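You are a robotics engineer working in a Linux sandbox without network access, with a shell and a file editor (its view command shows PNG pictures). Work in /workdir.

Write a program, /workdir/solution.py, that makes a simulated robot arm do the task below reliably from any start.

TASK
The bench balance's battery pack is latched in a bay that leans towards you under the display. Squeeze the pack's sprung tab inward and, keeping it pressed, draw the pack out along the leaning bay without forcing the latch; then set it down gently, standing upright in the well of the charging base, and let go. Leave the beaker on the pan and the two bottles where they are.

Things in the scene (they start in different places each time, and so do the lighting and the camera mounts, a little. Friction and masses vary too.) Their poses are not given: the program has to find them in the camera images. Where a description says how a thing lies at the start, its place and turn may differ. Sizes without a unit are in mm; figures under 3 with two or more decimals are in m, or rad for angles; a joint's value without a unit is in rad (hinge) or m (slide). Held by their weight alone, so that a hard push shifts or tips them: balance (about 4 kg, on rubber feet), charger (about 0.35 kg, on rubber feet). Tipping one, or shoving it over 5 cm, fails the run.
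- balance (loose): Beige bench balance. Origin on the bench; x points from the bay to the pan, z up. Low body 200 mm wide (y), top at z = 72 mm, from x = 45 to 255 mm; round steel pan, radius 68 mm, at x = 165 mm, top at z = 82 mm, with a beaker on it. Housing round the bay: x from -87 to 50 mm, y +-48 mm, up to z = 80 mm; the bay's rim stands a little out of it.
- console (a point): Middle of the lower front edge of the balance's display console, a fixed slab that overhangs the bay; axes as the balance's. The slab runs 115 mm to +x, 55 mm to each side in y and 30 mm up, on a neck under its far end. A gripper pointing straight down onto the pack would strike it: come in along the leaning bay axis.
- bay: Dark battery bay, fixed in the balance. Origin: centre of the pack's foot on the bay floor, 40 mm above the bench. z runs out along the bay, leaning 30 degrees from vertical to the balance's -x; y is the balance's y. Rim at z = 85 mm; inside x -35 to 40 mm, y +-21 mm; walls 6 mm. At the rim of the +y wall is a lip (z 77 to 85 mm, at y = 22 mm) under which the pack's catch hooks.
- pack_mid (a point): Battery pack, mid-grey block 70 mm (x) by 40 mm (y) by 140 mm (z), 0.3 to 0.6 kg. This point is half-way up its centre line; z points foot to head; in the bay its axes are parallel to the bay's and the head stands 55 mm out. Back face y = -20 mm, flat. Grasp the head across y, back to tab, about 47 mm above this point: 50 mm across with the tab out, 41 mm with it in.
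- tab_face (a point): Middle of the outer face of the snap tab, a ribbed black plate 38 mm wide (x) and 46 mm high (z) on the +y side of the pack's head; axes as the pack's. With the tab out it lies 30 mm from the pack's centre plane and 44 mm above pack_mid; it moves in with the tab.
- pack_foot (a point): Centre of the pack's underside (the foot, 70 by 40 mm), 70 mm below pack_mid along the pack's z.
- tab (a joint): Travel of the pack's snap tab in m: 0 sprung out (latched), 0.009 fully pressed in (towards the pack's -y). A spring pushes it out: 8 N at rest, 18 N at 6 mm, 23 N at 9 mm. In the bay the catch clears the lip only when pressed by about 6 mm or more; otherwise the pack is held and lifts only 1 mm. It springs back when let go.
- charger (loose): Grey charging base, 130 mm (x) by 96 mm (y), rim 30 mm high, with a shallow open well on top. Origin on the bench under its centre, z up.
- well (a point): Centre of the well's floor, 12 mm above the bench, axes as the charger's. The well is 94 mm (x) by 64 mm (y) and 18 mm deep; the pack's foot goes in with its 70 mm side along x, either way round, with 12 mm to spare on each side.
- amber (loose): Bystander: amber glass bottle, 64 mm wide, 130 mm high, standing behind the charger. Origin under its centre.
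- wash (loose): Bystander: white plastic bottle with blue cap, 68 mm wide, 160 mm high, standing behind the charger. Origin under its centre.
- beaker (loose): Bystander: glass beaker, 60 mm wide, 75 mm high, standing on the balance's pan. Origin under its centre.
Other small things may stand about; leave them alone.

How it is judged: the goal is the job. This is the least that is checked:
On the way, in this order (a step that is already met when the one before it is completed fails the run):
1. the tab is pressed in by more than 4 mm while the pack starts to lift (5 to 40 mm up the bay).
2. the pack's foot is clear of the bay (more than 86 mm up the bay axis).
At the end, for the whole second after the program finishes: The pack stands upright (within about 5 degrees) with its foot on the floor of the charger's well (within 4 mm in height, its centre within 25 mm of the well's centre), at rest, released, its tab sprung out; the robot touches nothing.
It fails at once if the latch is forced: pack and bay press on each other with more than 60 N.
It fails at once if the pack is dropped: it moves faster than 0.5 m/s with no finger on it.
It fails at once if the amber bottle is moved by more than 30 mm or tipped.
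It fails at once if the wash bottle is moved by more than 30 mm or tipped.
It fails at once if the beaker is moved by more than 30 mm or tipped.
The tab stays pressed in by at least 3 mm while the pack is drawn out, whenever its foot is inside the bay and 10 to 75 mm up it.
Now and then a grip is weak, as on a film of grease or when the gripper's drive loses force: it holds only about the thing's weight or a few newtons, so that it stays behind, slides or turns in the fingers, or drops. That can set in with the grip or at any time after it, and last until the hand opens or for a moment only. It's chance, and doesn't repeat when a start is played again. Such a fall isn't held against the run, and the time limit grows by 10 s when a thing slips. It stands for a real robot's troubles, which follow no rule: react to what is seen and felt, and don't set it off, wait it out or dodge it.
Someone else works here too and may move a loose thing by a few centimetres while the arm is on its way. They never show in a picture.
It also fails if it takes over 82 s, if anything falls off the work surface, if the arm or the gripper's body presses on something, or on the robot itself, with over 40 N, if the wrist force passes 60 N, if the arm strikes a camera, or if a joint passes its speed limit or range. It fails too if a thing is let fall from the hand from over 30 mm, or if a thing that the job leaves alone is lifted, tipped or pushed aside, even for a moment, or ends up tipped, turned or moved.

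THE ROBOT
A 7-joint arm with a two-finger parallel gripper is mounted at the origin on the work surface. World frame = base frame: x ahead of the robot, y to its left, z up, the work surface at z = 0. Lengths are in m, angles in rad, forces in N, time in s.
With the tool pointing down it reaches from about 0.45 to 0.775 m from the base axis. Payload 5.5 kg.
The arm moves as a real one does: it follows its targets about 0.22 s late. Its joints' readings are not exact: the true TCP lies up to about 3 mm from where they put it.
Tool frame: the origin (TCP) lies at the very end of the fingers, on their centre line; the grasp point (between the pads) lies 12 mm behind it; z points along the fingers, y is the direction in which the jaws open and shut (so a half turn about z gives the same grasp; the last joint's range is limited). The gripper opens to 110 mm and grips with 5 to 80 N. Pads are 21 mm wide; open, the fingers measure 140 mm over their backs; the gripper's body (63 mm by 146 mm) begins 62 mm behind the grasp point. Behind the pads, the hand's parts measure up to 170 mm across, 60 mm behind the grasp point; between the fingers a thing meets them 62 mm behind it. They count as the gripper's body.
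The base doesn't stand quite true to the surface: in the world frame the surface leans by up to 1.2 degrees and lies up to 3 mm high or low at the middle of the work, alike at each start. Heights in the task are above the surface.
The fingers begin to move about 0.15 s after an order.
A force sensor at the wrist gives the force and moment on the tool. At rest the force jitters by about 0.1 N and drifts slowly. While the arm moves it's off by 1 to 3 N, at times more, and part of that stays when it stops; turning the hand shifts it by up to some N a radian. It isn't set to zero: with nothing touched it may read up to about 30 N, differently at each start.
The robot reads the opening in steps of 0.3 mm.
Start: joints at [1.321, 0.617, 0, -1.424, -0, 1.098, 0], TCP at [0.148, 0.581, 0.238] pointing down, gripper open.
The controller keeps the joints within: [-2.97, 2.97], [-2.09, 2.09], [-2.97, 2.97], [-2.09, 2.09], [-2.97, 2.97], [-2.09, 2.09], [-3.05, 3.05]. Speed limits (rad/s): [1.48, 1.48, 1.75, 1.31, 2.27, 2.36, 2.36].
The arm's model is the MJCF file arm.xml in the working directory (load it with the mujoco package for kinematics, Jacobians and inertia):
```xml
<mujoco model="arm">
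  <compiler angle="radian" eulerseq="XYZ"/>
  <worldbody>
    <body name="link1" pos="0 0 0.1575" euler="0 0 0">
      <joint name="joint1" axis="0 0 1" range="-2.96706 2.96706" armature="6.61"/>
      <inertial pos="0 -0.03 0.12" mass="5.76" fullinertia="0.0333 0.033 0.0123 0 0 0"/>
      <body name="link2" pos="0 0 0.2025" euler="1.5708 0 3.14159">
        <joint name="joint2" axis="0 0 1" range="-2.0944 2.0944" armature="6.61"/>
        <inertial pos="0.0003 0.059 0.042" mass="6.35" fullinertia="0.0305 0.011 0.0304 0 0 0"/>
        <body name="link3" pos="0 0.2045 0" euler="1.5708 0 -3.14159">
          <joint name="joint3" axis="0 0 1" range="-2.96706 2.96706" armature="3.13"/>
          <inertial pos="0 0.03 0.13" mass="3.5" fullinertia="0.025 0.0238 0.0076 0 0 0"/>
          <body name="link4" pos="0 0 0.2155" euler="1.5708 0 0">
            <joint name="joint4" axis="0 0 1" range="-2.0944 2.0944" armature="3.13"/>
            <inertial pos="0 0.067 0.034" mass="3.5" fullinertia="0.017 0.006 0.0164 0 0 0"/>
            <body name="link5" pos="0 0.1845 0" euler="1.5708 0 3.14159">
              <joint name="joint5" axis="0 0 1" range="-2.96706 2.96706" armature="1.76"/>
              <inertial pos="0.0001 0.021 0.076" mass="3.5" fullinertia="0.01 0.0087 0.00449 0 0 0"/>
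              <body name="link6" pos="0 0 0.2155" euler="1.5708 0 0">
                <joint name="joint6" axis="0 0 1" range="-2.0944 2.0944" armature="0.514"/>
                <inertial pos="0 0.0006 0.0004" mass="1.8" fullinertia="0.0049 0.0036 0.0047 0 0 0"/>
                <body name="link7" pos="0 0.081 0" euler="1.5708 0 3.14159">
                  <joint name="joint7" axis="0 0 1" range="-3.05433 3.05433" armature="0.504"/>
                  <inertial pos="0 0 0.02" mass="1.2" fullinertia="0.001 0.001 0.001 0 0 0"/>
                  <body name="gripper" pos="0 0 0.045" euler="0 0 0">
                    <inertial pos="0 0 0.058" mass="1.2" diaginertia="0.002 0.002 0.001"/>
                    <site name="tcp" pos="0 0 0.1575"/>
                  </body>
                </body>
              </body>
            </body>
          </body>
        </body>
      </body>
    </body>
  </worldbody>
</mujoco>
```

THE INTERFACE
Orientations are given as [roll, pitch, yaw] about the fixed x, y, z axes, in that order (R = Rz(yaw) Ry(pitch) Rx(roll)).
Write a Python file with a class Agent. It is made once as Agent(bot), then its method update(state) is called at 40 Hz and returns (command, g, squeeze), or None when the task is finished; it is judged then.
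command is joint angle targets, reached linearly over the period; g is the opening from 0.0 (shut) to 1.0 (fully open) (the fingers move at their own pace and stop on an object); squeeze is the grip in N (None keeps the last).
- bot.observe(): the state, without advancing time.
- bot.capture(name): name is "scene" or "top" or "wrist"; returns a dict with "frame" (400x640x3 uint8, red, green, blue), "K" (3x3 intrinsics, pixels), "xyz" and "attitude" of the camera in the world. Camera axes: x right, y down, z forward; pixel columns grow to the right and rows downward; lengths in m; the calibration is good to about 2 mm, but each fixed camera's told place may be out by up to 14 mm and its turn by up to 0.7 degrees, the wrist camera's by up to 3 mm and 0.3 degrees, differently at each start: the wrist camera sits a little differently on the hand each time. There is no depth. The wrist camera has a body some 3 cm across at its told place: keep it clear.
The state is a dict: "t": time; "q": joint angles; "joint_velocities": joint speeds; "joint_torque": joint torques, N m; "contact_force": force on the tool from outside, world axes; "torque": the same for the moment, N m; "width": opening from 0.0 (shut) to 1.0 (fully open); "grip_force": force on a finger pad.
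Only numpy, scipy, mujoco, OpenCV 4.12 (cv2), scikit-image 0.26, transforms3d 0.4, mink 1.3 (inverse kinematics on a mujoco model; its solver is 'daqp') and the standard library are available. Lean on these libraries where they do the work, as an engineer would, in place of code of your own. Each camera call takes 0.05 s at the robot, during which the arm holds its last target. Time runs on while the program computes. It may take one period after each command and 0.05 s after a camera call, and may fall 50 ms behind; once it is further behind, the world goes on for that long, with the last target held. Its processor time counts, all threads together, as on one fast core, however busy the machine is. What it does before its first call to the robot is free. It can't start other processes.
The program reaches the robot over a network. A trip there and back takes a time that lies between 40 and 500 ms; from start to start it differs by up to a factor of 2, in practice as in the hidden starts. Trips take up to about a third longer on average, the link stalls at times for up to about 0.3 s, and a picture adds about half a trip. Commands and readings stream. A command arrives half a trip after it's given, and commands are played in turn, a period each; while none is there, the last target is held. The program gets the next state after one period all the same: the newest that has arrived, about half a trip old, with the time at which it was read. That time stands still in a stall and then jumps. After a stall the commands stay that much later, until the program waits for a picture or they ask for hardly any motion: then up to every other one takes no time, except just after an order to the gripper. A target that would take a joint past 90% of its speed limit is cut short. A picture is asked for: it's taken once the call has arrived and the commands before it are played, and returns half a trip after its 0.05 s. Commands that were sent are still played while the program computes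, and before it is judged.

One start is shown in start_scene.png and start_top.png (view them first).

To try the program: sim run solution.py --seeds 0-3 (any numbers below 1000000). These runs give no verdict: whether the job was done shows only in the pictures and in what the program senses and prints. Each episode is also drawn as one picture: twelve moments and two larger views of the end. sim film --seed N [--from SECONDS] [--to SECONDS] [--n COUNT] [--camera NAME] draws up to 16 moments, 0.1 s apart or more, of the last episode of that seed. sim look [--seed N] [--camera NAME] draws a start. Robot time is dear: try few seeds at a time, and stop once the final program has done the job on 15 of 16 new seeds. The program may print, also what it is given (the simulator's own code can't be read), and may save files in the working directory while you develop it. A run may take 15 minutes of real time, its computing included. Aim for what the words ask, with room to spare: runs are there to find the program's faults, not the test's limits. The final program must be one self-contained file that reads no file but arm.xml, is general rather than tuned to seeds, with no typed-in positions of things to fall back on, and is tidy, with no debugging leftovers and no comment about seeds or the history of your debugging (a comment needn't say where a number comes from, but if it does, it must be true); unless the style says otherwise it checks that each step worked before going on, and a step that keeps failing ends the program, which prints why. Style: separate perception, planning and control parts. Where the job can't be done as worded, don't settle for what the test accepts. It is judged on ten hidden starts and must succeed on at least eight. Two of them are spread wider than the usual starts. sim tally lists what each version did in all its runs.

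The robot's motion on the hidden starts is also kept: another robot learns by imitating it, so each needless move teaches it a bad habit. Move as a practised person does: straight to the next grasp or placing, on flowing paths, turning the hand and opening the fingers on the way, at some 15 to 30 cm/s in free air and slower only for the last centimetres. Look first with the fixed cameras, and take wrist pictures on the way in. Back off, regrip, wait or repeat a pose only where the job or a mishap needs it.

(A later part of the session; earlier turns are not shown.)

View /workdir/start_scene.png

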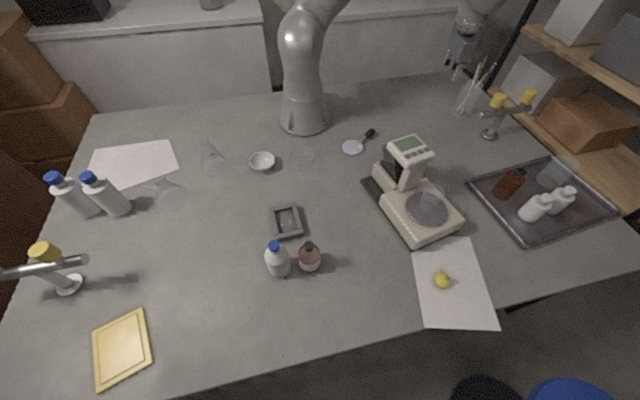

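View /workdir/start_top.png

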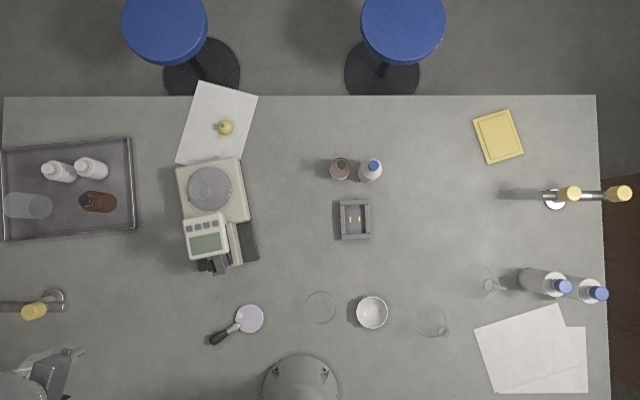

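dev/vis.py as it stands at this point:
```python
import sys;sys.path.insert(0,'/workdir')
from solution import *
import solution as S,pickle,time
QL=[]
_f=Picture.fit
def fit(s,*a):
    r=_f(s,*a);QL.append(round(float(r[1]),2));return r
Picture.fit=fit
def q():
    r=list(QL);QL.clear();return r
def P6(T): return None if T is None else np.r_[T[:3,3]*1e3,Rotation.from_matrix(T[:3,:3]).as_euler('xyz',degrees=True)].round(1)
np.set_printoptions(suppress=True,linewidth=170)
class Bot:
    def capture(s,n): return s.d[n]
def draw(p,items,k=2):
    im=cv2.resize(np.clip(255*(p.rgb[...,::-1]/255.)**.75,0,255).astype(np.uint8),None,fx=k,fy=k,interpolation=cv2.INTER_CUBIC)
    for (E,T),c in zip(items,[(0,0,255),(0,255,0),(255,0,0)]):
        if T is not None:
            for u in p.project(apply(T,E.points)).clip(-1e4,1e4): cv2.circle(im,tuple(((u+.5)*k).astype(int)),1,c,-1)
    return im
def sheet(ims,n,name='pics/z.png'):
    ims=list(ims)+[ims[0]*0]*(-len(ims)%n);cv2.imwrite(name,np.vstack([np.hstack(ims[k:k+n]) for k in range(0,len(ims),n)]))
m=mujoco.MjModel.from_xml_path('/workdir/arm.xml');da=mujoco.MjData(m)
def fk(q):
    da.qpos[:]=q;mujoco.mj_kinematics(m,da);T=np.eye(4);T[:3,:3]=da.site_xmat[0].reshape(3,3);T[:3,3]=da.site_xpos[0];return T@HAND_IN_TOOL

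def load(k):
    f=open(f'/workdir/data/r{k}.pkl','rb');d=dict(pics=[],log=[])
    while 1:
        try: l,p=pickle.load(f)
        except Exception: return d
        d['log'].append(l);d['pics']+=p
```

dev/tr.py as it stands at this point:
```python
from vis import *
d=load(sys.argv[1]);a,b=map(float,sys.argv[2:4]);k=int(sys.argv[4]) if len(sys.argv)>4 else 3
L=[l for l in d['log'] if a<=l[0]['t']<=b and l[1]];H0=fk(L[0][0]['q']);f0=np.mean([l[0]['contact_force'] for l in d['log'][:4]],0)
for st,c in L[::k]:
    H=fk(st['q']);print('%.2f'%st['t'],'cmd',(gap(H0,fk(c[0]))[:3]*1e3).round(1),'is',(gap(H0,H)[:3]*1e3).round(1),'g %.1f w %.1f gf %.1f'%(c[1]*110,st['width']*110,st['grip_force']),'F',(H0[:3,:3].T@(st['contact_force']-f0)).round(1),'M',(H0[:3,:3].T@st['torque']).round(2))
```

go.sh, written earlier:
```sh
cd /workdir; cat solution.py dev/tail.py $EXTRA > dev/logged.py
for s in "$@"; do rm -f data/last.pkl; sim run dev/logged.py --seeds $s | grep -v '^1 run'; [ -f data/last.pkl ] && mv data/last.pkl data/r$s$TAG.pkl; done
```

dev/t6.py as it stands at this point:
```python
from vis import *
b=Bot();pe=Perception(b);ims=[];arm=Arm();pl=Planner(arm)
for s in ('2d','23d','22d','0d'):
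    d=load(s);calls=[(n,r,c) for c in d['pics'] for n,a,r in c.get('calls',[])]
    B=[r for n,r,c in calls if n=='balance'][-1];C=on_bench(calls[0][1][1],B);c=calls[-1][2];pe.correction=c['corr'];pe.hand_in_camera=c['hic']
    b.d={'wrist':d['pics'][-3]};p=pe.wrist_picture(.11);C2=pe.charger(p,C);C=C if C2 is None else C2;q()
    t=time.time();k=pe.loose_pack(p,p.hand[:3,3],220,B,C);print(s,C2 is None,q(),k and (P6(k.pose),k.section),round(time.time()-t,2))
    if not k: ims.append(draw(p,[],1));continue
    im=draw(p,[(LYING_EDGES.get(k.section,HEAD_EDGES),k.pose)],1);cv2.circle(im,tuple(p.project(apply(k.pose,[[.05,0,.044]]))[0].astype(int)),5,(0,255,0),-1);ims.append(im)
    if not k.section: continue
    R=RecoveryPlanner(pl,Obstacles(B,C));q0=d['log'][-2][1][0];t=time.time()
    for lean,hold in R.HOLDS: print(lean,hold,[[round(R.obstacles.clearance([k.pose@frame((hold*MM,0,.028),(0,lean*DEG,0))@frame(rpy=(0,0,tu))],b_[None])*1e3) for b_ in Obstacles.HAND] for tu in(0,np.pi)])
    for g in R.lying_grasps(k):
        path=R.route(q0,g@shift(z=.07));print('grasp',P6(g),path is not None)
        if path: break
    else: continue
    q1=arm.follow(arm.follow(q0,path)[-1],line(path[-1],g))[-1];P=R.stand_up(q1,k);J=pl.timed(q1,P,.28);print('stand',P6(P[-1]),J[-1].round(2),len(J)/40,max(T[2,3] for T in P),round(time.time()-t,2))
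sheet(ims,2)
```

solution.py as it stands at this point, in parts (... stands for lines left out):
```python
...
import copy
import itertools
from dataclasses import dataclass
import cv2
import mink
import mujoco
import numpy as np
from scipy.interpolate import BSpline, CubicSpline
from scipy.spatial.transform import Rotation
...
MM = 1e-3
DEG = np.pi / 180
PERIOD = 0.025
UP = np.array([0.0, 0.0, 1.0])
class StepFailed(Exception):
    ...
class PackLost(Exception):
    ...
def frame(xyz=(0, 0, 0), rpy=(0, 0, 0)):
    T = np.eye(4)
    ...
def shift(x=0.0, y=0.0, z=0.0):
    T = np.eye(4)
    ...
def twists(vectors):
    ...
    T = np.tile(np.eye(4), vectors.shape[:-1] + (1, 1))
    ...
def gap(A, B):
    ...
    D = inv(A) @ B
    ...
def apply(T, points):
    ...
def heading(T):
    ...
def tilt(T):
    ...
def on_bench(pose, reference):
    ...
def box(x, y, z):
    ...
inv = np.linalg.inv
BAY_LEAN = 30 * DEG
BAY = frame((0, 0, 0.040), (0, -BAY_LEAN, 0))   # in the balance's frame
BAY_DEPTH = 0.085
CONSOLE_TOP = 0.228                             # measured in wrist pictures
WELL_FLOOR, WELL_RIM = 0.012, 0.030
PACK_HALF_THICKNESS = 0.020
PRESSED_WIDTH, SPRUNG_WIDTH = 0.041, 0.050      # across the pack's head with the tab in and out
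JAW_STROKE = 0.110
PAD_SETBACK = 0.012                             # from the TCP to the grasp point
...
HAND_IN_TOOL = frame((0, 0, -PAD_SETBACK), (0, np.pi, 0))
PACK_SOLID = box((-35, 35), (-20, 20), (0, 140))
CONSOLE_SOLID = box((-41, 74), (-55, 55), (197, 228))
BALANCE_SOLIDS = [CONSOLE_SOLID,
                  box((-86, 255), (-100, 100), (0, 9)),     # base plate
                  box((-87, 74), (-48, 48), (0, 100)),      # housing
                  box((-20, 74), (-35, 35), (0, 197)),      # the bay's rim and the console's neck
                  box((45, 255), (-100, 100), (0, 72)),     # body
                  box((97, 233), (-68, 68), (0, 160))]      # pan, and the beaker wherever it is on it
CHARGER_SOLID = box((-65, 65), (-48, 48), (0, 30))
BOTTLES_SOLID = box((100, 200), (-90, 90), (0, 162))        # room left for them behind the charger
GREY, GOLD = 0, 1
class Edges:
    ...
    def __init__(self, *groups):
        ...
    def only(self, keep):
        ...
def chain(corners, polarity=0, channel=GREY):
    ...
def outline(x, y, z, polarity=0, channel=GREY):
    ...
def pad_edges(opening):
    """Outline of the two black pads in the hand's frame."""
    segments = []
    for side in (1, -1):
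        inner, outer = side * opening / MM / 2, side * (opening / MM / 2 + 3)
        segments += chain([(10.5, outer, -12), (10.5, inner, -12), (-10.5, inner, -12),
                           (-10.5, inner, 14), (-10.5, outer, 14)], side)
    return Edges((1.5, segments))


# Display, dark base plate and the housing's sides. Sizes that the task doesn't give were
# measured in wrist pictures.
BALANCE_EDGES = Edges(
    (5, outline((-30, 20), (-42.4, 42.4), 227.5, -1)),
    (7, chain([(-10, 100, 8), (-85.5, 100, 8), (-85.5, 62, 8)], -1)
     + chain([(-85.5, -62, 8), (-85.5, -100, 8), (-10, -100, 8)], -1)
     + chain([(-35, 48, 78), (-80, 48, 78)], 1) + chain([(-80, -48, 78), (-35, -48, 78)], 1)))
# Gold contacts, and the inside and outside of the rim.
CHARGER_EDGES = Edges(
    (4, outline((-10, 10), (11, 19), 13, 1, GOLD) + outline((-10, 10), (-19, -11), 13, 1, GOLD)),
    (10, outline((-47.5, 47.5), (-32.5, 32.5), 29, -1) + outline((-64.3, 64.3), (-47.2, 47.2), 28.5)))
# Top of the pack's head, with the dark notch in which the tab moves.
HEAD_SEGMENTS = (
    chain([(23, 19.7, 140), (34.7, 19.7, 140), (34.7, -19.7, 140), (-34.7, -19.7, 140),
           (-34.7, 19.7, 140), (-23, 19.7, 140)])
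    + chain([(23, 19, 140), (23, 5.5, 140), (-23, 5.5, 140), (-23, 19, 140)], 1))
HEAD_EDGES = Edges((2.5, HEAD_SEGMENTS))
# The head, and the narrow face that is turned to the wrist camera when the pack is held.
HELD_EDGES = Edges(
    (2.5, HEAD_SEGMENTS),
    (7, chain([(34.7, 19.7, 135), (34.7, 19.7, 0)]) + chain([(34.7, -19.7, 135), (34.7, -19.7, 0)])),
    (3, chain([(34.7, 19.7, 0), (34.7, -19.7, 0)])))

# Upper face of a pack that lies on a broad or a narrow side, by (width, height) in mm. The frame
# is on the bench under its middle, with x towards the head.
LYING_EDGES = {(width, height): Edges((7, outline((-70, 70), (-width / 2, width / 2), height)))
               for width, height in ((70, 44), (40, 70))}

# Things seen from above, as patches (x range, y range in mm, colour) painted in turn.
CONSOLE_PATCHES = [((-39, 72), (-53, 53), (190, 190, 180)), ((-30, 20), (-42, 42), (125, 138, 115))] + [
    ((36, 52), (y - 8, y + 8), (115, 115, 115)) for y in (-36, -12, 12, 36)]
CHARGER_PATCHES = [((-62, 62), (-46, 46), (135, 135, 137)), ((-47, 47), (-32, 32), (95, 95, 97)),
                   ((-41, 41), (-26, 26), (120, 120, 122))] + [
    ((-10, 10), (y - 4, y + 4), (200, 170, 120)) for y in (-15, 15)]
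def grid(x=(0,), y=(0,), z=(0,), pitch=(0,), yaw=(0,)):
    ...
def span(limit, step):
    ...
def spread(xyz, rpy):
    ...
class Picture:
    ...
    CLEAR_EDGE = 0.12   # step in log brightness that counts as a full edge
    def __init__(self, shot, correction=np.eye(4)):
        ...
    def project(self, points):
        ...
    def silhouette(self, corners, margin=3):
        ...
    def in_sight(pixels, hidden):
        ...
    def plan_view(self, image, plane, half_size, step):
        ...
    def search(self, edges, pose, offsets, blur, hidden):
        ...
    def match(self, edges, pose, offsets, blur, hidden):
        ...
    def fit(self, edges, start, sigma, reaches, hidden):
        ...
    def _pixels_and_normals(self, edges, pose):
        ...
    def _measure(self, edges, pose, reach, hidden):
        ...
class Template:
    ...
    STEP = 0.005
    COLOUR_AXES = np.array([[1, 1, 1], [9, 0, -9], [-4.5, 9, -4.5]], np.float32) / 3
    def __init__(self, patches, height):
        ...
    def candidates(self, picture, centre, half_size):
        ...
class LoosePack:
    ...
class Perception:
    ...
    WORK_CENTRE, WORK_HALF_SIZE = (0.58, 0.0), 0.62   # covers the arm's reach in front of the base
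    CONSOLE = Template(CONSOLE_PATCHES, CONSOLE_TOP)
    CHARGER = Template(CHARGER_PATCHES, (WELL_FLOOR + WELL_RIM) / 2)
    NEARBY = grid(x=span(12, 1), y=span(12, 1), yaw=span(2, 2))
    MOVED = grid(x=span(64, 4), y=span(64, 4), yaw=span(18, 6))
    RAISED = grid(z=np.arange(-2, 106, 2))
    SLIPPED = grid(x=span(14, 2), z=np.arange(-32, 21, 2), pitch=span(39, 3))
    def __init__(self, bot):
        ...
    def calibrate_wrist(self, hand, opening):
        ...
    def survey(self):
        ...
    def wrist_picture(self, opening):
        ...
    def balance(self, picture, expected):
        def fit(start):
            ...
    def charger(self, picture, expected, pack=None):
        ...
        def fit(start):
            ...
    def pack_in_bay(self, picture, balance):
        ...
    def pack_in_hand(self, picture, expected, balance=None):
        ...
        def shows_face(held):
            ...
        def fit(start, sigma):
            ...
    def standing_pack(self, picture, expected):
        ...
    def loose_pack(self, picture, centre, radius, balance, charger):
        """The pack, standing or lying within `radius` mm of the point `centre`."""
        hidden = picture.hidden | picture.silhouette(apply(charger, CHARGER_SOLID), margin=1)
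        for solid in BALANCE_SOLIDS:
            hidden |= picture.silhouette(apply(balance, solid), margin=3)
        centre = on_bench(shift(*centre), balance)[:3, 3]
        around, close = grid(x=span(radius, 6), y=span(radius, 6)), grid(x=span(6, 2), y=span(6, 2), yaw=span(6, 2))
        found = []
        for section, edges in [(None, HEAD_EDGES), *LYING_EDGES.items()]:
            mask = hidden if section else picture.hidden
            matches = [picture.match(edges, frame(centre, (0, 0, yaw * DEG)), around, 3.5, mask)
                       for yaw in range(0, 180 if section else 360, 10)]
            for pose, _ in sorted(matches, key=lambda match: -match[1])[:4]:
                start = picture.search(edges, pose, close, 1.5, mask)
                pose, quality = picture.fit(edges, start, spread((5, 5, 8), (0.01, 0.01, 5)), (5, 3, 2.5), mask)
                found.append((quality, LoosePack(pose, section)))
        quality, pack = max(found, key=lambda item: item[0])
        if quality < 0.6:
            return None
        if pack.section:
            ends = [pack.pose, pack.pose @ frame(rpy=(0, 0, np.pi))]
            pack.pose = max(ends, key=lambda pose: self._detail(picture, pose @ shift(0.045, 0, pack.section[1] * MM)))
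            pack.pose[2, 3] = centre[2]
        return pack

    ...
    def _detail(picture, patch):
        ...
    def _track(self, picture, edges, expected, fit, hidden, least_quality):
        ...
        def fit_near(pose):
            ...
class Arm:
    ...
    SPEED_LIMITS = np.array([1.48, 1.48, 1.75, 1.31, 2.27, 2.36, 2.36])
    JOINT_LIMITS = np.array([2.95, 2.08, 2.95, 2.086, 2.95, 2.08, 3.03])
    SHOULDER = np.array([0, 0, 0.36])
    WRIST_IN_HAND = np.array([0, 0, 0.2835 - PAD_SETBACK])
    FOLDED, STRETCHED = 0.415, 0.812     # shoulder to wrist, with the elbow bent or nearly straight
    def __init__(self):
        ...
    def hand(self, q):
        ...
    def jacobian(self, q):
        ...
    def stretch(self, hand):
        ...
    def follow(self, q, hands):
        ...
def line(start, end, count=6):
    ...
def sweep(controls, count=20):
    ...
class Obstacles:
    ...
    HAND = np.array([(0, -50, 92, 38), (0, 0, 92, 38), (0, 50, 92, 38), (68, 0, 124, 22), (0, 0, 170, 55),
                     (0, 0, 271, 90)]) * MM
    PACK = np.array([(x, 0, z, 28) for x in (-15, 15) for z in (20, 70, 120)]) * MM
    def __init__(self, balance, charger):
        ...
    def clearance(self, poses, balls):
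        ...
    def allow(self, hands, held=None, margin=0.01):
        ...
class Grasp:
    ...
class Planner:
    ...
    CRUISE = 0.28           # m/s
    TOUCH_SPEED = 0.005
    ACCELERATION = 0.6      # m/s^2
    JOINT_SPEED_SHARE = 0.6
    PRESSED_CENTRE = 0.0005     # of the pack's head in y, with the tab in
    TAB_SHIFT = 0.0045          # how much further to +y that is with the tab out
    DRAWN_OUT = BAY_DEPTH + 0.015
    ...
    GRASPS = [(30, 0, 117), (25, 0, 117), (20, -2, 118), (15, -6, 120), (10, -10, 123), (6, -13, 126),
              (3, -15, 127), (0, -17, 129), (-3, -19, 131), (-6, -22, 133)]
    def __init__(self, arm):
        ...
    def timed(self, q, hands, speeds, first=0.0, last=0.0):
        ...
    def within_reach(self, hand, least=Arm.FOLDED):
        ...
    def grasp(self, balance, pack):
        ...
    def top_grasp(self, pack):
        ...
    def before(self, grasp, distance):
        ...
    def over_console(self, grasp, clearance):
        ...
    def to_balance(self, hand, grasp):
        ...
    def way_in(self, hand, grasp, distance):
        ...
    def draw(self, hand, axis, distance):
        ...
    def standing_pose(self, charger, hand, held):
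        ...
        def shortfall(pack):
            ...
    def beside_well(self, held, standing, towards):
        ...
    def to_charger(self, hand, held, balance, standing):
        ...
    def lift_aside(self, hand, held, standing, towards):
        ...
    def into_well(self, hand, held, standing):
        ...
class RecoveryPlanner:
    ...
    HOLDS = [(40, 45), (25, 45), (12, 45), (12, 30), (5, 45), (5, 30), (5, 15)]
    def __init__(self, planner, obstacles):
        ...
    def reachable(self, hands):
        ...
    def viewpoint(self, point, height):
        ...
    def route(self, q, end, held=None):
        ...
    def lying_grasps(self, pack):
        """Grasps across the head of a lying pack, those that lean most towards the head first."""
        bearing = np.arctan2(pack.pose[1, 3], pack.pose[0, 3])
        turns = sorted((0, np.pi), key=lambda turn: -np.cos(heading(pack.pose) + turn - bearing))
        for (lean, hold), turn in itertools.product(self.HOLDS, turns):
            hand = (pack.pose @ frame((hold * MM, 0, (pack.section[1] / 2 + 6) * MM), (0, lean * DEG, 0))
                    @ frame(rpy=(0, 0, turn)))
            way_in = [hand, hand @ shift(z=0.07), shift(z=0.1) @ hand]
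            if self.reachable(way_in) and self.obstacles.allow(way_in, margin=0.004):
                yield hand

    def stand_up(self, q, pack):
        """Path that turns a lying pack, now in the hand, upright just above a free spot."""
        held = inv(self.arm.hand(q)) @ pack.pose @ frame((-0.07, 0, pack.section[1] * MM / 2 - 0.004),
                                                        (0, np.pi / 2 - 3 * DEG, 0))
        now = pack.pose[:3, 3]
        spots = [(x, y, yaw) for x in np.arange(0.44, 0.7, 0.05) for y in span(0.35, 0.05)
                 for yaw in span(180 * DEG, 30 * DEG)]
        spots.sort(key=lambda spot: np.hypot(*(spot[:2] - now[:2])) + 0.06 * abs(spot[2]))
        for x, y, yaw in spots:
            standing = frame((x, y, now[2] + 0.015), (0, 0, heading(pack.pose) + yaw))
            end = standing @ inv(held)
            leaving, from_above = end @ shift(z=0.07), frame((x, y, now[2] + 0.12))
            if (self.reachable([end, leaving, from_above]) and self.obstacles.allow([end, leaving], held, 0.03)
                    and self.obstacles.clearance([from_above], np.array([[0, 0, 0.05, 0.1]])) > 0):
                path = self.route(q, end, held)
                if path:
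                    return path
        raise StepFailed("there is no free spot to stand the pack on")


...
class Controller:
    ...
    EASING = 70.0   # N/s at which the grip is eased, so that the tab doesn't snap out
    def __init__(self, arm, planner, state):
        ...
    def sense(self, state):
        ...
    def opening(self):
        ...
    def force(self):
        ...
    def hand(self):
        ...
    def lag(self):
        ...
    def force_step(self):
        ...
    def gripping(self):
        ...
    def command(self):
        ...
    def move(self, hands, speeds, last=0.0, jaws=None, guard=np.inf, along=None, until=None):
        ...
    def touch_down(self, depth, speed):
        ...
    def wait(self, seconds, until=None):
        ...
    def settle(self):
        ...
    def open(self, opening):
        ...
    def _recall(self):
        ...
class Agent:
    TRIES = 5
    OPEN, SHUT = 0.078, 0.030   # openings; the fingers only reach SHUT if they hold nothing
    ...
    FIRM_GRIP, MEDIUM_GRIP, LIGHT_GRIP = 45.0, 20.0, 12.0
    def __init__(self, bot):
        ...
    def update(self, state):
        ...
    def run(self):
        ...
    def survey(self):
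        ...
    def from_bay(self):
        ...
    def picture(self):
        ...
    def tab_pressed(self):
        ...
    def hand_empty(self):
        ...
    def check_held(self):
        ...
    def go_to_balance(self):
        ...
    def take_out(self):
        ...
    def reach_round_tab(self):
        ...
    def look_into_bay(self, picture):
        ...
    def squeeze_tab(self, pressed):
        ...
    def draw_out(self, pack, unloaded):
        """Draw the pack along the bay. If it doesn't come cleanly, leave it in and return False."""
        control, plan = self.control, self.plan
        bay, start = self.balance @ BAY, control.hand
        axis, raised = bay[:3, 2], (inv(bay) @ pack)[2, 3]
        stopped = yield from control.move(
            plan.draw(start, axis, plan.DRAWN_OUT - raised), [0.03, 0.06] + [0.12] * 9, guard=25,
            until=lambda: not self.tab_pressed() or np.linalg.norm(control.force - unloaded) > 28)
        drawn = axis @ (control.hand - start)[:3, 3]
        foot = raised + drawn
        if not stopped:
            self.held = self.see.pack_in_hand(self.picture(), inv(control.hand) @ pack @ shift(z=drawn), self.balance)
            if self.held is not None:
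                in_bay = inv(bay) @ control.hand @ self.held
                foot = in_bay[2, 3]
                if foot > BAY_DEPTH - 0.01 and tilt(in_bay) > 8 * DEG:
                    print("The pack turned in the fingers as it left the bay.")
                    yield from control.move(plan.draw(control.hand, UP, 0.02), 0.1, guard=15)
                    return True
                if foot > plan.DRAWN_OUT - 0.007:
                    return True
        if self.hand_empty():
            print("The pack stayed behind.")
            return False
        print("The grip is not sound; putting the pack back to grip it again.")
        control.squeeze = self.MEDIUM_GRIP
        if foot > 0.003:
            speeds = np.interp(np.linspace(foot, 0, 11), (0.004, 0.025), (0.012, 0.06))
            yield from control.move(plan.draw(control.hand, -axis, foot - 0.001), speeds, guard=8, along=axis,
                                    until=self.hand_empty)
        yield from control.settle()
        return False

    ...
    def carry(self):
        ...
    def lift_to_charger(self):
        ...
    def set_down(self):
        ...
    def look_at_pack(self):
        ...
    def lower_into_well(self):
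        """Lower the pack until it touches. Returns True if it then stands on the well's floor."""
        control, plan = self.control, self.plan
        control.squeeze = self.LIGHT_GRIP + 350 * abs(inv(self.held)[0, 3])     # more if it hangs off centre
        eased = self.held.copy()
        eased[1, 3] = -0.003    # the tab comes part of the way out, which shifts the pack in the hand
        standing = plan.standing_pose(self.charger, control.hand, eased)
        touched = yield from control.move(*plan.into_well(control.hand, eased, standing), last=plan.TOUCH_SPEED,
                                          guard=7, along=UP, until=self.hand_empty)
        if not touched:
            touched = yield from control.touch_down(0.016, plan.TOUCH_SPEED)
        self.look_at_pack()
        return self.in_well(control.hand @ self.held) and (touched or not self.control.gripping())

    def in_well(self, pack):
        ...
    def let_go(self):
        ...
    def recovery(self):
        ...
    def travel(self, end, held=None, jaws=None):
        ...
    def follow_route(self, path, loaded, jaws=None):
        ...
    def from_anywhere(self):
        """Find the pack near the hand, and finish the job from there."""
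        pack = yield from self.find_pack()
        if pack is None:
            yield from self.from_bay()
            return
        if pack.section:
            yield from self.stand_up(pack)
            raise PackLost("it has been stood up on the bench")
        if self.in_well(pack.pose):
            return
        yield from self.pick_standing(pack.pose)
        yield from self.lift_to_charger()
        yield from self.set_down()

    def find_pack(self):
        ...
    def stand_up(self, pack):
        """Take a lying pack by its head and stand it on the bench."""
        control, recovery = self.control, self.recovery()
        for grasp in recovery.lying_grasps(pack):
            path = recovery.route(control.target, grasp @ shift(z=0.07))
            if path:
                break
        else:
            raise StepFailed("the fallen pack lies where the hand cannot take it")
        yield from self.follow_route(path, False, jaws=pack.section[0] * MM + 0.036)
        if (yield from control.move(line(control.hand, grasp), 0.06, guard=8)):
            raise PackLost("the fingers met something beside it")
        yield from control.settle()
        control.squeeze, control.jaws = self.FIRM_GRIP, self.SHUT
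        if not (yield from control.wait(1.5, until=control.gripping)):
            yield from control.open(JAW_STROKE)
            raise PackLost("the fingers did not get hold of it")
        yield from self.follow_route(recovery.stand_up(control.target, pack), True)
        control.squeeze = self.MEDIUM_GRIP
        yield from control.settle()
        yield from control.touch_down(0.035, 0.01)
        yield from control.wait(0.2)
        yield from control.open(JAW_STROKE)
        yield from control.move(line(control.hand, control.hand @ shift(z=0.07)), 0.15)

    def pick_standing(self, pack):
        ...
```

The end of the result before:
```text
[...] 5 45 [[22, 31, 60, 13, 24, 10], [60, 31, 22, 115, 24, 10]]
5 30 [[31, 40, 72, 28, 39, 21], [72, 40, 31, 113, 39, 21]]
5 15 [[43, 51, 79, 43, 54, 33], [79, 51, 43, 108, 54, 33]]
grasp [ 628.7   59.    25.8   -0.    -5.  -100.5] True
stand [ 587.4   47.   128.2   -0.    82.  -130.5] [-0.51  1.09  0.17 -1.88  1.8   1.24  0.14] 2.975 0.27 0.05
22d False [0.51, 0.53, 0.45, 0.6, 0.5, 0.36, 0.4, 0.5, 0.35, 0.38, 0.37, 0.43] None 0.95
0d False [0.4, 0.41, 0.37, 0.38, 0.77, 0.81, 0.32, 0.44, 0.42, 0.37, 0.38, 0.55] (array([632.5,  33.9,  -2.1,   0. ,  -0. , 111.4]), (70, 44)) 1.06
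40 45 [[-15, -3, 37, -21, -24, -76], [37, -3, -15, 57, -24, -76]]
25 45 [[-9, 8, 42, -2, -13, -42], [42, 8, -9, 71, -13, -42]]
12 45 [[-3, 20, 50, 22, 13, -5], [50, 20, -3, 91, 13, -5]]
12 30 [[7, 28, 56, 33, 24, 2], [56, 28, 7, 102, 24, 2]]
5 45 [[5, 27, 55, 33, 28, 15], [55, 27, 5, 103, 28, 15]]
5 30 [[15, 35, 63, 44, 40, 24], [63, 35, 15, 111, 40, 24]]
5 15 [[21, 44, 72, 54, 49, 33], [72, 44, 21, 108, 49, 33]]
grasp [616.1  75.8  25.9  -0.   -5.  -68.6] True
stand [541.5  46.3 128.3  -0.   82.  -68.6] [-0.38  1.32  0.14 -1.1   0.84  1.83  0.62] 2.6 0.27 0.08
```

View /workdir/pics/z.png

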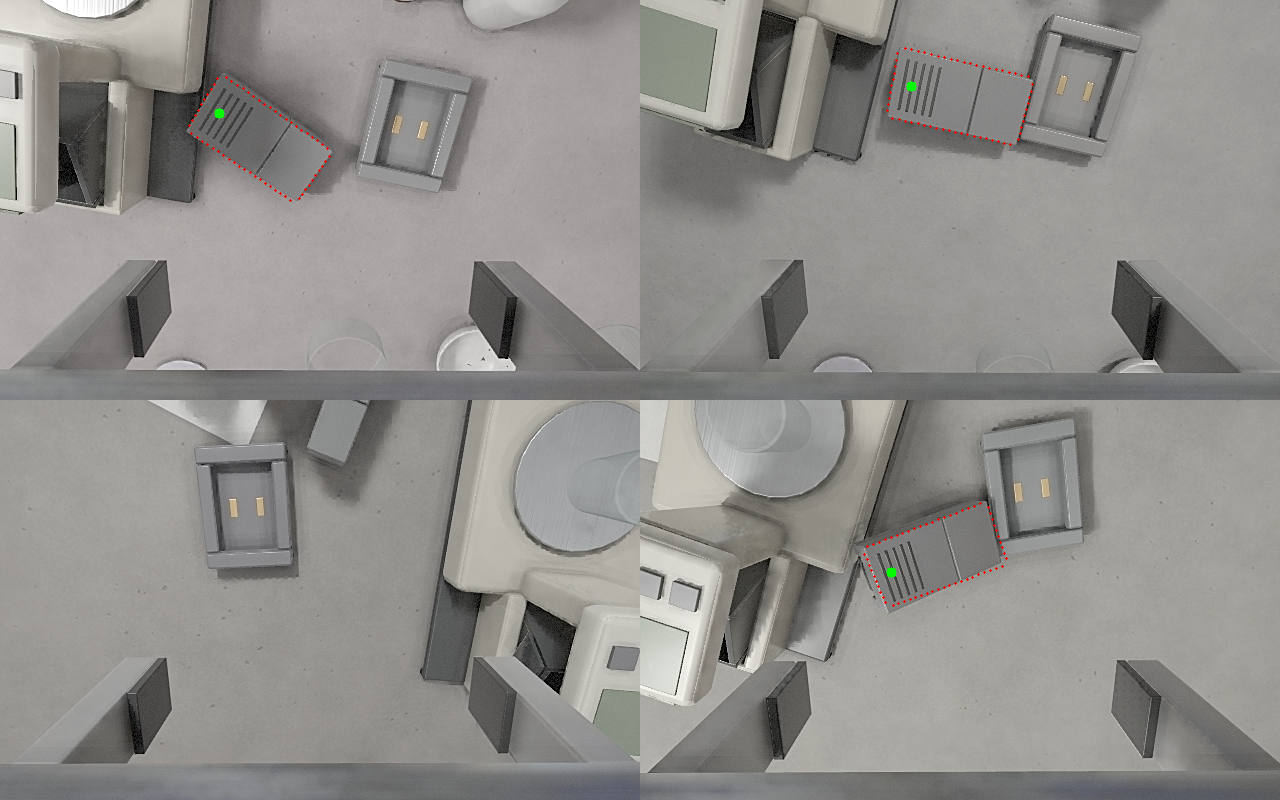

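```bash
cd /workdir; python - <<'E'
s=open('dev/p1.py').read()
s=s.replace("for width, height in ((70, 44), (40, 70))}","for width, height in ((70, 40), (40, 70))}").replace("is on the bench under its middle, with x towards the head.","is in the middle of its underside, with x towards the head.")
s=s.replace('''                pose, quality = picture.fit(edges, start, spread((5, 5, 8), (0.01, 0.01, 5)), (5, 3, 2.5), mask)
                found.append((quality, LoosePack(pose, section)))''','''                sigma = spread((5, 5, 10), (0.01, 8, 5)) if section else spread((5, 5, 3), (0.01, 0.01, 5))
                pose, quality = picture.fit(edges, start, sigma, (7, 5, 3, 2.5), mask)
                # The head's small outline more easily fits something by chance.
                found.append((quality if section else quality - 0.12, LoosePack(pose, section)))''')
s=s.replace("frame(centre, (0, 0, yaw * DEG)), around","frame(centre + 0.005 * UP, (0, 0, yaw * DEG)), around")
s=s.replace("            pack.pose[2, 3] = centre[2]\n","")
s=s.replace('''        if pack.section:
            ends''','''        pack.pose[2, 3] = max(pack.pose[2, 3], centre[2])
        if pack.section:
            ends''')
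open('dev/p1.py','w').write(s)
s=open('dev/p2.py').read()
s=s.replace("(pack.section[1] / 2 + 6)","(pack.section[1] / 2 + 5)")
s=s.replace('''            if self.reachable(way_in) and self.obstacles.allow(way_in, margin=0.004):''','''            if (self.reachable(way_in) and self.obstacles.allow(way_in, margin=0.004)
                    and self.obstacles.clearance([hand], fingers) > 0):''')
s=s.replace('''        for (lean, hold), turn''','''        fingers = np.array([(0, side * (pack.section[0] / 2 + 23), 0, 13) for side in (-1, 1)]) * MM
        for (lean, hold), turn''')
s=s.replace('''frame((-0.07, 0, pack.section[1] * MM / 2 - 0.004),
                                                        (0, np.pi / 2 - 3 * DEG, 0))
        now = pack.pose[:3, 3]''','''frame((-0.07, 0, pack.section[1] * MM / 2), (0, np.pi / 2, 0))
        now = pack.pose[:3, 3]''')
s=s.replace('''            standing = frame((x, y, now[2] + 0.015), (0, 0, heading(pack.pose) + yaw))''','''            bench = on_bench(shift(x, y), balance)[2, 3]
            standing = frame((x, y, bench + 0.012), (0, 0, heading(pack.pose) + yaw))''').replace("frame((x, y, now[2] + 0.12))","shift(x, y, bench + 0.12)").replace("def stand_up(self, q, pack):","def stand_up(self, q, pack, balance):")
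open('dev/p2.py','w').write(s)
s=open('dev/p3.py').read().replace("recovery.stand_up(control.target, pack)","recovery.stand_up(control.target, pack, self.balance)").replace("touch_down(0.035, 0.01)","touch_down(0.03, 0.008)").replace('''        control.squeeze = self.MEDIUM_GRIP
        yield from control.settle()
        yield from control.touch''','''        control.squeeze = self.LIGHT_GRIP
        yield from control.settle()
        yield from control.touch''')
open('dev/p3.py','w').write(s)
s=open('dev/t6.py').read().replace("stand_up(q1,k)","stand_up(q1,k,B)").replace("    for lean,hold in R.H","    #");open('dev/t6.py','w').write(s)
E
cat dev/p[0-3].py > solution.py; python dev/t6.py
cat > dev/drop2.py <<'E'
_c0=_A.carry
def _carry(self):
    if self.__dict__.get('dropped'): return (yield from _c0(self))
    self.dropped=1;n=20+int(abs(self.balance[0,3])*1e3)%50;print('DROP at',n)
    for k,c in enumerate(_c0(self)):
        yield (c[0],.6,c[2]) if n<=k<n+10 else c
_A.carry=_carry
E
EXTRA=dev/drop2.py TAG=e bash dev/go.sh 2 24 2>&1 | sed 's/(forces.*limit)//; s/array//g'
```

```text
2d False [0.76, 0.55, 0.77, 0.53, 0.96, 0.96, 0.61, 0.49, 0.26, 0.42, 0.38, 0.16] (array([566.9,   0.7,  -0.3,  -0. ,  -4.5,  48.8]), (70, 40)) 1.07
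grasp [ 585.3   21.8   27.     0.    -7.5 -131.2] True
stand [586.2 -46.7 110.1  -0.   78.  138.8] [ 0.61  1.1  -0.32 -1.98 -1.97  1.07  0.04] 7.6 0.3400000000000001 0.1
23d False [0.4, 0.35, 0.35, 0.49, 0.96, 0.97, 0.62, 0.71, 0.52, 0.6, 0.53, 0.38] (array([620.3,  14.5,  -2.2,  -0.1,   1.2,  79.7]), (70, 40)) 1.19
grasp [ 625.7   44.5   22.2    0.1   -6.2 -100.3] True
stand [ 536.8   -3.8  109.9   -0.    85.  -130.3] [-0.63  1.15  0.12 -1.9   1.67  1.37  0.07] 3.05 0.27 0.08
22d False [0.41, 0.41, 0.38, 0.68, 0.36, 0.4, 0.5, 0.52, 0.39, 0.74, 0.39, 0.14] (array([641.5, 167.1,  -0.5,  -0. ,   0.1,  13.9]), (40, 70)) 1.07
grasp [ 685.3  177.9   39.4    0.    -5.1 -166.1] True
stand [536.5 103.6 121.7  -0.   85.  133.9] [ 1.59  1.75 -1.15 -1.81 -0.15  0.55 -1.02] 4.025 0.20000000000000004 0.1
0d False [0.34, 0.41, 0.43, 0.4, 0.75, 0.78, 0.23, 0.43, 0.44, 0.35, 0.41, 0.33] (array([632.1,  35.1,   5.9,   0. ,  -6.4, 113.4]), (70, 40)) 1.09
grasp [621.4  59.9  34.1  -0.   -5.6 -66.6] True
stand [542.   45.4 109.   -0.   78.  -66.6] [-0.36  1.33  0.12 -1.07  0.8   1.8   0.6 ] 2.6 0.27 0.07
seed 2: ran (30.35 s, 2.14 s of it while the program computed)
  peaks : {'wrist_N': 23.73, 'joint_speed': 0.6}
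  printed:
    0.0 survey [([615.9, 174.8,   0. ,  -0. ,   0. , -16.2]), ([ 570.7, -161.2,    0. ,   -0. ,    0. ,  -18. ])] [0.9, 0.9, 0.92, 0.24, 0.04, 0.87, 0.83, 0.87, 0.57, 0.59]
    3.0 balance [607.4 167.3  -3.8  -0.6  -0.5 -16.1] [1.0]
    3.0 pack_in_bay [-0.2  0.9 -1.5 -0.1 -0.1  0. ] [0.96]
    3.9 balance [606.8 168.1  -4.6  -0.7  -0.4 -16.2] [1.0]
    3.9 pack_in_bay [ 0.4  0.  -0.4 -0.  -0.2  0.1] [0.98]
    7.0 pack_in_hand [  0.3   0.3 117.5  -0.1  -0.4  -0.1] [0.89]
    DROP at 26
    Looking for the pack: it slipped out of the fingers.
    10.2 charger [ 561.4 -167.4   -0.9   -0.6   -0.4  -17.5] [0.94]
    (70, 40)
    10.2 loose_pack [623.5 -22.4  -3.    0.    3.2 -58. ] [0.47, 0.5, 0.46, 0.54, 0.9, 0.86, 0.74, 0.57, 0.26, 0.68, 0.26, 0.59]
    12.4 charger [ 561.  -168.    -1.4   -0.7   -0.4  -17.4] [0.81, 0.81]
    (70, 40)
    12.4 loose_pack [623.6 -27.3  -1.4   0.   -1.1 -60.4] [0.23, 0.26, 0.24, 0.35, 0.91, 0.91, 0.56, 0.42, 0.3, 0.37, 0.29, 0.33]
    Looking for the pack: it has been stood up on the bench.
    26.0 charger [ 561.9 -167.9   -1.5   -0.7   -0.5  -17.6] [0.98]
    None
    26.0 loose_pack [548.7 162.7   2.6  -0.   -0.  -15.3] [0.74, 0.76, 0.72, 0.69, 0.25, 0.19, 0.2, 0.29, 0.19, 0.26, 0.37, 0.25]
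    28.6 balance [606.9 168.5  -4.1  -0.5  -0.4 -16. ] [0.94]
    28.6 pack_in_bay None [0.37]
    28.6 charger [ 561.2 -168.    -1.3   -0.7   -0.4  -17.3] [0.78, 0.78]
    (70, 40)
    28.6 loose_pack [547.8 156.5   0.4  -0.    0.3  75.2] [0.77, 0.77, 0.29, 0.39, 0.58, 0.75, 0.4, 0.29, 0.48, 0.08, 0.38, 0.15]
    Giving up: the fallen pack lies where the hand cannot take it.
seed 2 drawn, picture: /workdir/pics/film_33_2.png
seed 24: ran (32.6 s, 1.36 s of it while the program computed)
  peaks : {'wrist_N': 23.57, 'joint_speed': 0.61}
  printed:
    0.0 survey [([ 527.3, -324. ,    0. ,    0. ,    0. ,    0.2]), ([591.6, 145.4,  -0. ,   0. ,   0. , -16.5])] [0.96, 0.96, 0.55, 0.53, 0.94, 0.96, 0.96, 0.96, 0.15, 0.14]
    5.0 balance [ 532.6 -340.5   -1.3   -0.4   -0.2    0.8] [0.97]
    5.0 pack_in_bay [ 0.6  0.3  0.2 -0.   0.  -0.1] [0.9]
    5.9 balance [ 530.8 -340.5   -1.8   -0.4    0.2    0.8] [0.96]
    5.9 pack_in_bay [-0.2 -0.1 -3.7  0.  -0.3 -0. ] [0.85]
    9.3 pack_in_hand [  0.9   0.4 117.4   0.1   0.8   0. ] [0.69, 0.51, 0.68]
    DROP at 50
    Looking for the pack: it slipped out of the fingers.
    13.4 charger [600.7 129.7  -6.4  -0.5   0.1 -15.7] [0.88]
    (40, 70)
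    13.4 loose_pack [ 586.  -123.6   -1.2    0.     2.4  -16.4] [0.6, 0.43, 0.54, 0.69, 0.49, 0.48, 0.36, 0.35, 0.95, 0.95, 0.52, 0.26]
    15.7 charger [599.1 131.6  -7.   -0.5   0.1 -15.9] [0.57, 0.57]
    (40, 70)
    15.7 loose_pack [ 586.  -124.7   -3.5    0.     1.   -15.8] [0.32, 0.55, 0.55, 0.5, 0.46, 0.43, 0.28, 0.22, 0.95, 0.96, 0.29, 0.35]
    Looking for the pack: it has been stood up on the bench.
    30.2 charger [597.9 129.7  -7.1  -0.5   0.1 -15.9] [0.67, 0.67]
    30.2 loose_pack None [0.37, 0.34, 0.47, 0.39, 0.31, 0.34, 0.25, 0.3, 0.4, 0.33, 0.51, 0.48]
    Giving up: the fallen pack is not to be seen.
seed 24 drawn, picture: /workdir/pics/film_34_24.png
```

```bash
cd /workdir; sim film --seed 2 --from 13 --to 29 --n 16; sim film --seed 24 --from 16 --to 31 --n 16;  python - <<'E'
import sys;sys.path.insert(0,'dev')
from vis import *
ims=[]
for s,n in(('2e',4),('24e',3)):
    d=load(s);ims+=[c['frame'][...,::-1] for c in d['pics'][-n:]]
sheet(ims,3)
E
python dev/tr.py 2e 17 25 10
```

View /workdir/pics/z.png

```text
picture: /workdir/pics/part_0_2.png
picture: /workdir/pics/part_1_24.png
17.03 cmd [0.1 0.  1.9] is [0. 0. 0.] g 30.0 w 69.6 gf 45.0 F [-0.1  0.5  1. ] M [-0.05  0.04  0.03]
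17.28 cmd [ 1.9  0.  26.7] is [0.  0.  0.2] g 30.0 w 69.6 gf 45.0 F [-0.3 -0.1 -3.2] M [-0.17  0.22  0.01]
17.54 cmd [ 6.   0.  87.8] is [ 0.9  0.2 11.8] g 30.0 w 69.6 gf 45.0 F [-0.1 -0.3 -5.9] M [-0.1   0.32  0.03]
17.77 cmd [ 11.5   0.4 157.3] is [ 3.3  0.  49.7] g 30.0 w 69.6 gf 45.0 F [-0.6  1.  -6.9] M [-0.1   0.31  0.02]
18.04 cmd [ 22.2   2.9 226.1] is [  8.1  -0.2 121.4] g 30.0 w 69.6 gf 45.0 F [-1.   0.7 -3.8] M [-0.1   0.31  0.02]
18.28 cmd [ 52.2  15.7 242.9] is [ 14.9   0.8 188. ] g 30.0 w 69.6 gf 45.0 F [-1.6 -0.9 -4. ] M [-0.12  0.34  0.02]
18.53 cmd [ 83.4  31.6 240.7] is [ 36.8   8.6 235.1] g 30.0 w 69.6 gf 45.0 F [-0.3 -0.8 -3.4] M [-0.13 -0.01  0.03]
18.79 cmd [112.7  48.6 238.7] is [ 67.1  23.7 240. ] g 30.0 w 69.6 gf 45.0 F [-0.2 -1.2 -3.4] M [-0.13 -0.52  0.04]
18.97 cmd [142.6  68.2 236.7] is [ 88.7  35.8 238.9] g 30.0 w 69.6 gf 45.0 F [ 0.3 -0.5 -4.8] M [-0.13 -0.89  0.03]
19.29 cmd [180.7  97.1 234.1] is [122.6  55.7 236.7] g 30.0 w 69.6 gf 45.0 F [-1.2 -0.5 -3.9] M [-0.13 -1.35  0.06]
19.54 cmd [204.4 119.6 200.5] is [146.7  73.3 234.1] g 30.0 w 69.6 gf 45.0 F [-0.7 -1.  -4. ] M [-0.16 -1.67  0.07]
19.79 cmd [201.6 121.4 131.1] is [182.8 102.6 228.2] g 30.0 w 69.6 gf 45.0 F [ 1.7  1.1 -3.2] M [-0.12 -2.04 -0.05]
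20.03 cmd [198.4 121.4  82.9] is [201.8 117.2 192. ] g 30.0 w 69.6 gf 45.0 F [ 0.9  1.2 -3.3] M [-0.1  -2.18 -0.02]
20.28 cmd [197.6 121.4  70.9] is [201.5 119.9 129.3] g 30.0 w 69.6 gf 45.0 F [-0.5 -0.  -5.9] M [-0.09 -2.35  0.04]
20.53 cmd [197.6 121.4  70.9] is [198.7 121.   85.3] g 30.0 w 69.6 gf 43.2 F [-0.6 -0.2 -6.7] M [-0.1  -2.38  0.03]
20.79 cmd [197.6 121.4  70.5] is [197.7 121.4  72.1] g 30.0 w 69.6 gf 24.0 F [-0.  -0.1 -4.9] M [-0.1  -2.3   0.03]
21.04 cmd [197.4 121.4  68.5] is [197.7 121.4  70.8] g 30.0 w 69.6 gf 12.0 F [ 0.1 -0.1 -4.4] M [-0.11 -2.26  0.03]
21.29 cmd [197.3 121.4  66.6] is [197.6 121.4  69.9] g 30.0 w 69.6 gf 12.0 F [-0.  -0.1 -4.4] M [-0.1  -2.26  0.03]
21.53 cmd [197.2 121.4  64.6] is [197.5 121.4  68.2] g 30.0 w 69.6 gf 12.0 F [-0.2 -0.1 -4.3] M [-0.09 -2.26  0.03]
21.79 cmd [197.  121.4  62.6] is [197.3 121.4  66.1] g 30.0 w 69.6 gf 12.0 F [-0.4  0.1 -4.3] M [-0.09 -2.26  0.04]
22.04 cmd [196.9 121.4  60.6] is [197.2 121.4  64.1] g 30.0 w 69.6 gf 12.0 F [-0.8  0.2 -4.4] M [-0.1  -2.26  0.04]
22.28 cmd [197.1 121.4  63.2] is [196.9 121.4  62.9] g 30.0 w 69.6 gf 12.0 F [ 0.  -2.3 10. ] M [0.04 0.24 0.43]
22.53 cmd [197.1 121.4  63.2] is [196.7 121.1  62.1] g 110.0 w 69.6 gf 12.0 F [-1.9 -8.4 20.4] M [-0.45  2.38  1.59]
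22.78 cmd [197.1 121.4  63.2] is [197.1 121.4  62.8] g 110.0 w 86.5 gf 0.0 F [-0.   0.4  0.4] M [-0.1  -1.44  0.03]
23.03 cmd [212.  121.4  63.5] is [197.1 121.4  63.1] g 110.0 w 109.9 gf 0.0 F [-0.1  0.1  0.2] M [-0.1  -1.45  0.04]
23.29 cmd [248.8 121.4  64.2] is [202.5 121.5  63.3] g 110.0 w 109.9 gf 0.0 F [-0.9  0.5  0.3] M [-0.1  -1.44  0.04]
23.53 cmd [267.1 121.4  64.6] is [229.3 121.2  63.8] g 110.0 w 109.9 gf 0.0 F [-0.4 -0.4 -0. ] M [-0.1  -1.44  0.04]
23.79 cmd [268.3 121.4  82.9] is [259.3 121.2  64.4] g 110.0 w 109.9 gf 0.0 F [1.1 0.  0.7] M [-0.1  -1.46  0.04]
24.03 cmd [271.7 121.5 137.6] is [266.7 121.4  71.2] g 110.0 w 109.9 gf 0.0 F [-0.2  0.4 -1.5] M [-0.1  -1.51  0.03]
24.24 cmd [270.6 122.5 188.6] is [269.4 121.2  98.3] g 110.0 w 109.9 gf 0.0 F [-0.2  0.6 -1.2] M [-0.09 -1.54  0.02]
24.53 cmd [266.8 124.1 231.1] is [271.4 121.8 161.5] g 110.0 w 109.9 gf 0.0 F [0.9 1.4 0.5] M [-0.28 -1.42  0.01]
24.79 cmd [262.8 125.9 276.6] is [266.8 125.6 207.1] g 110.0 w 109.9 gf 0.0 F [ 0.4 -1.2 -0.9] M [-0.68 -1.06  0.1 ]
```

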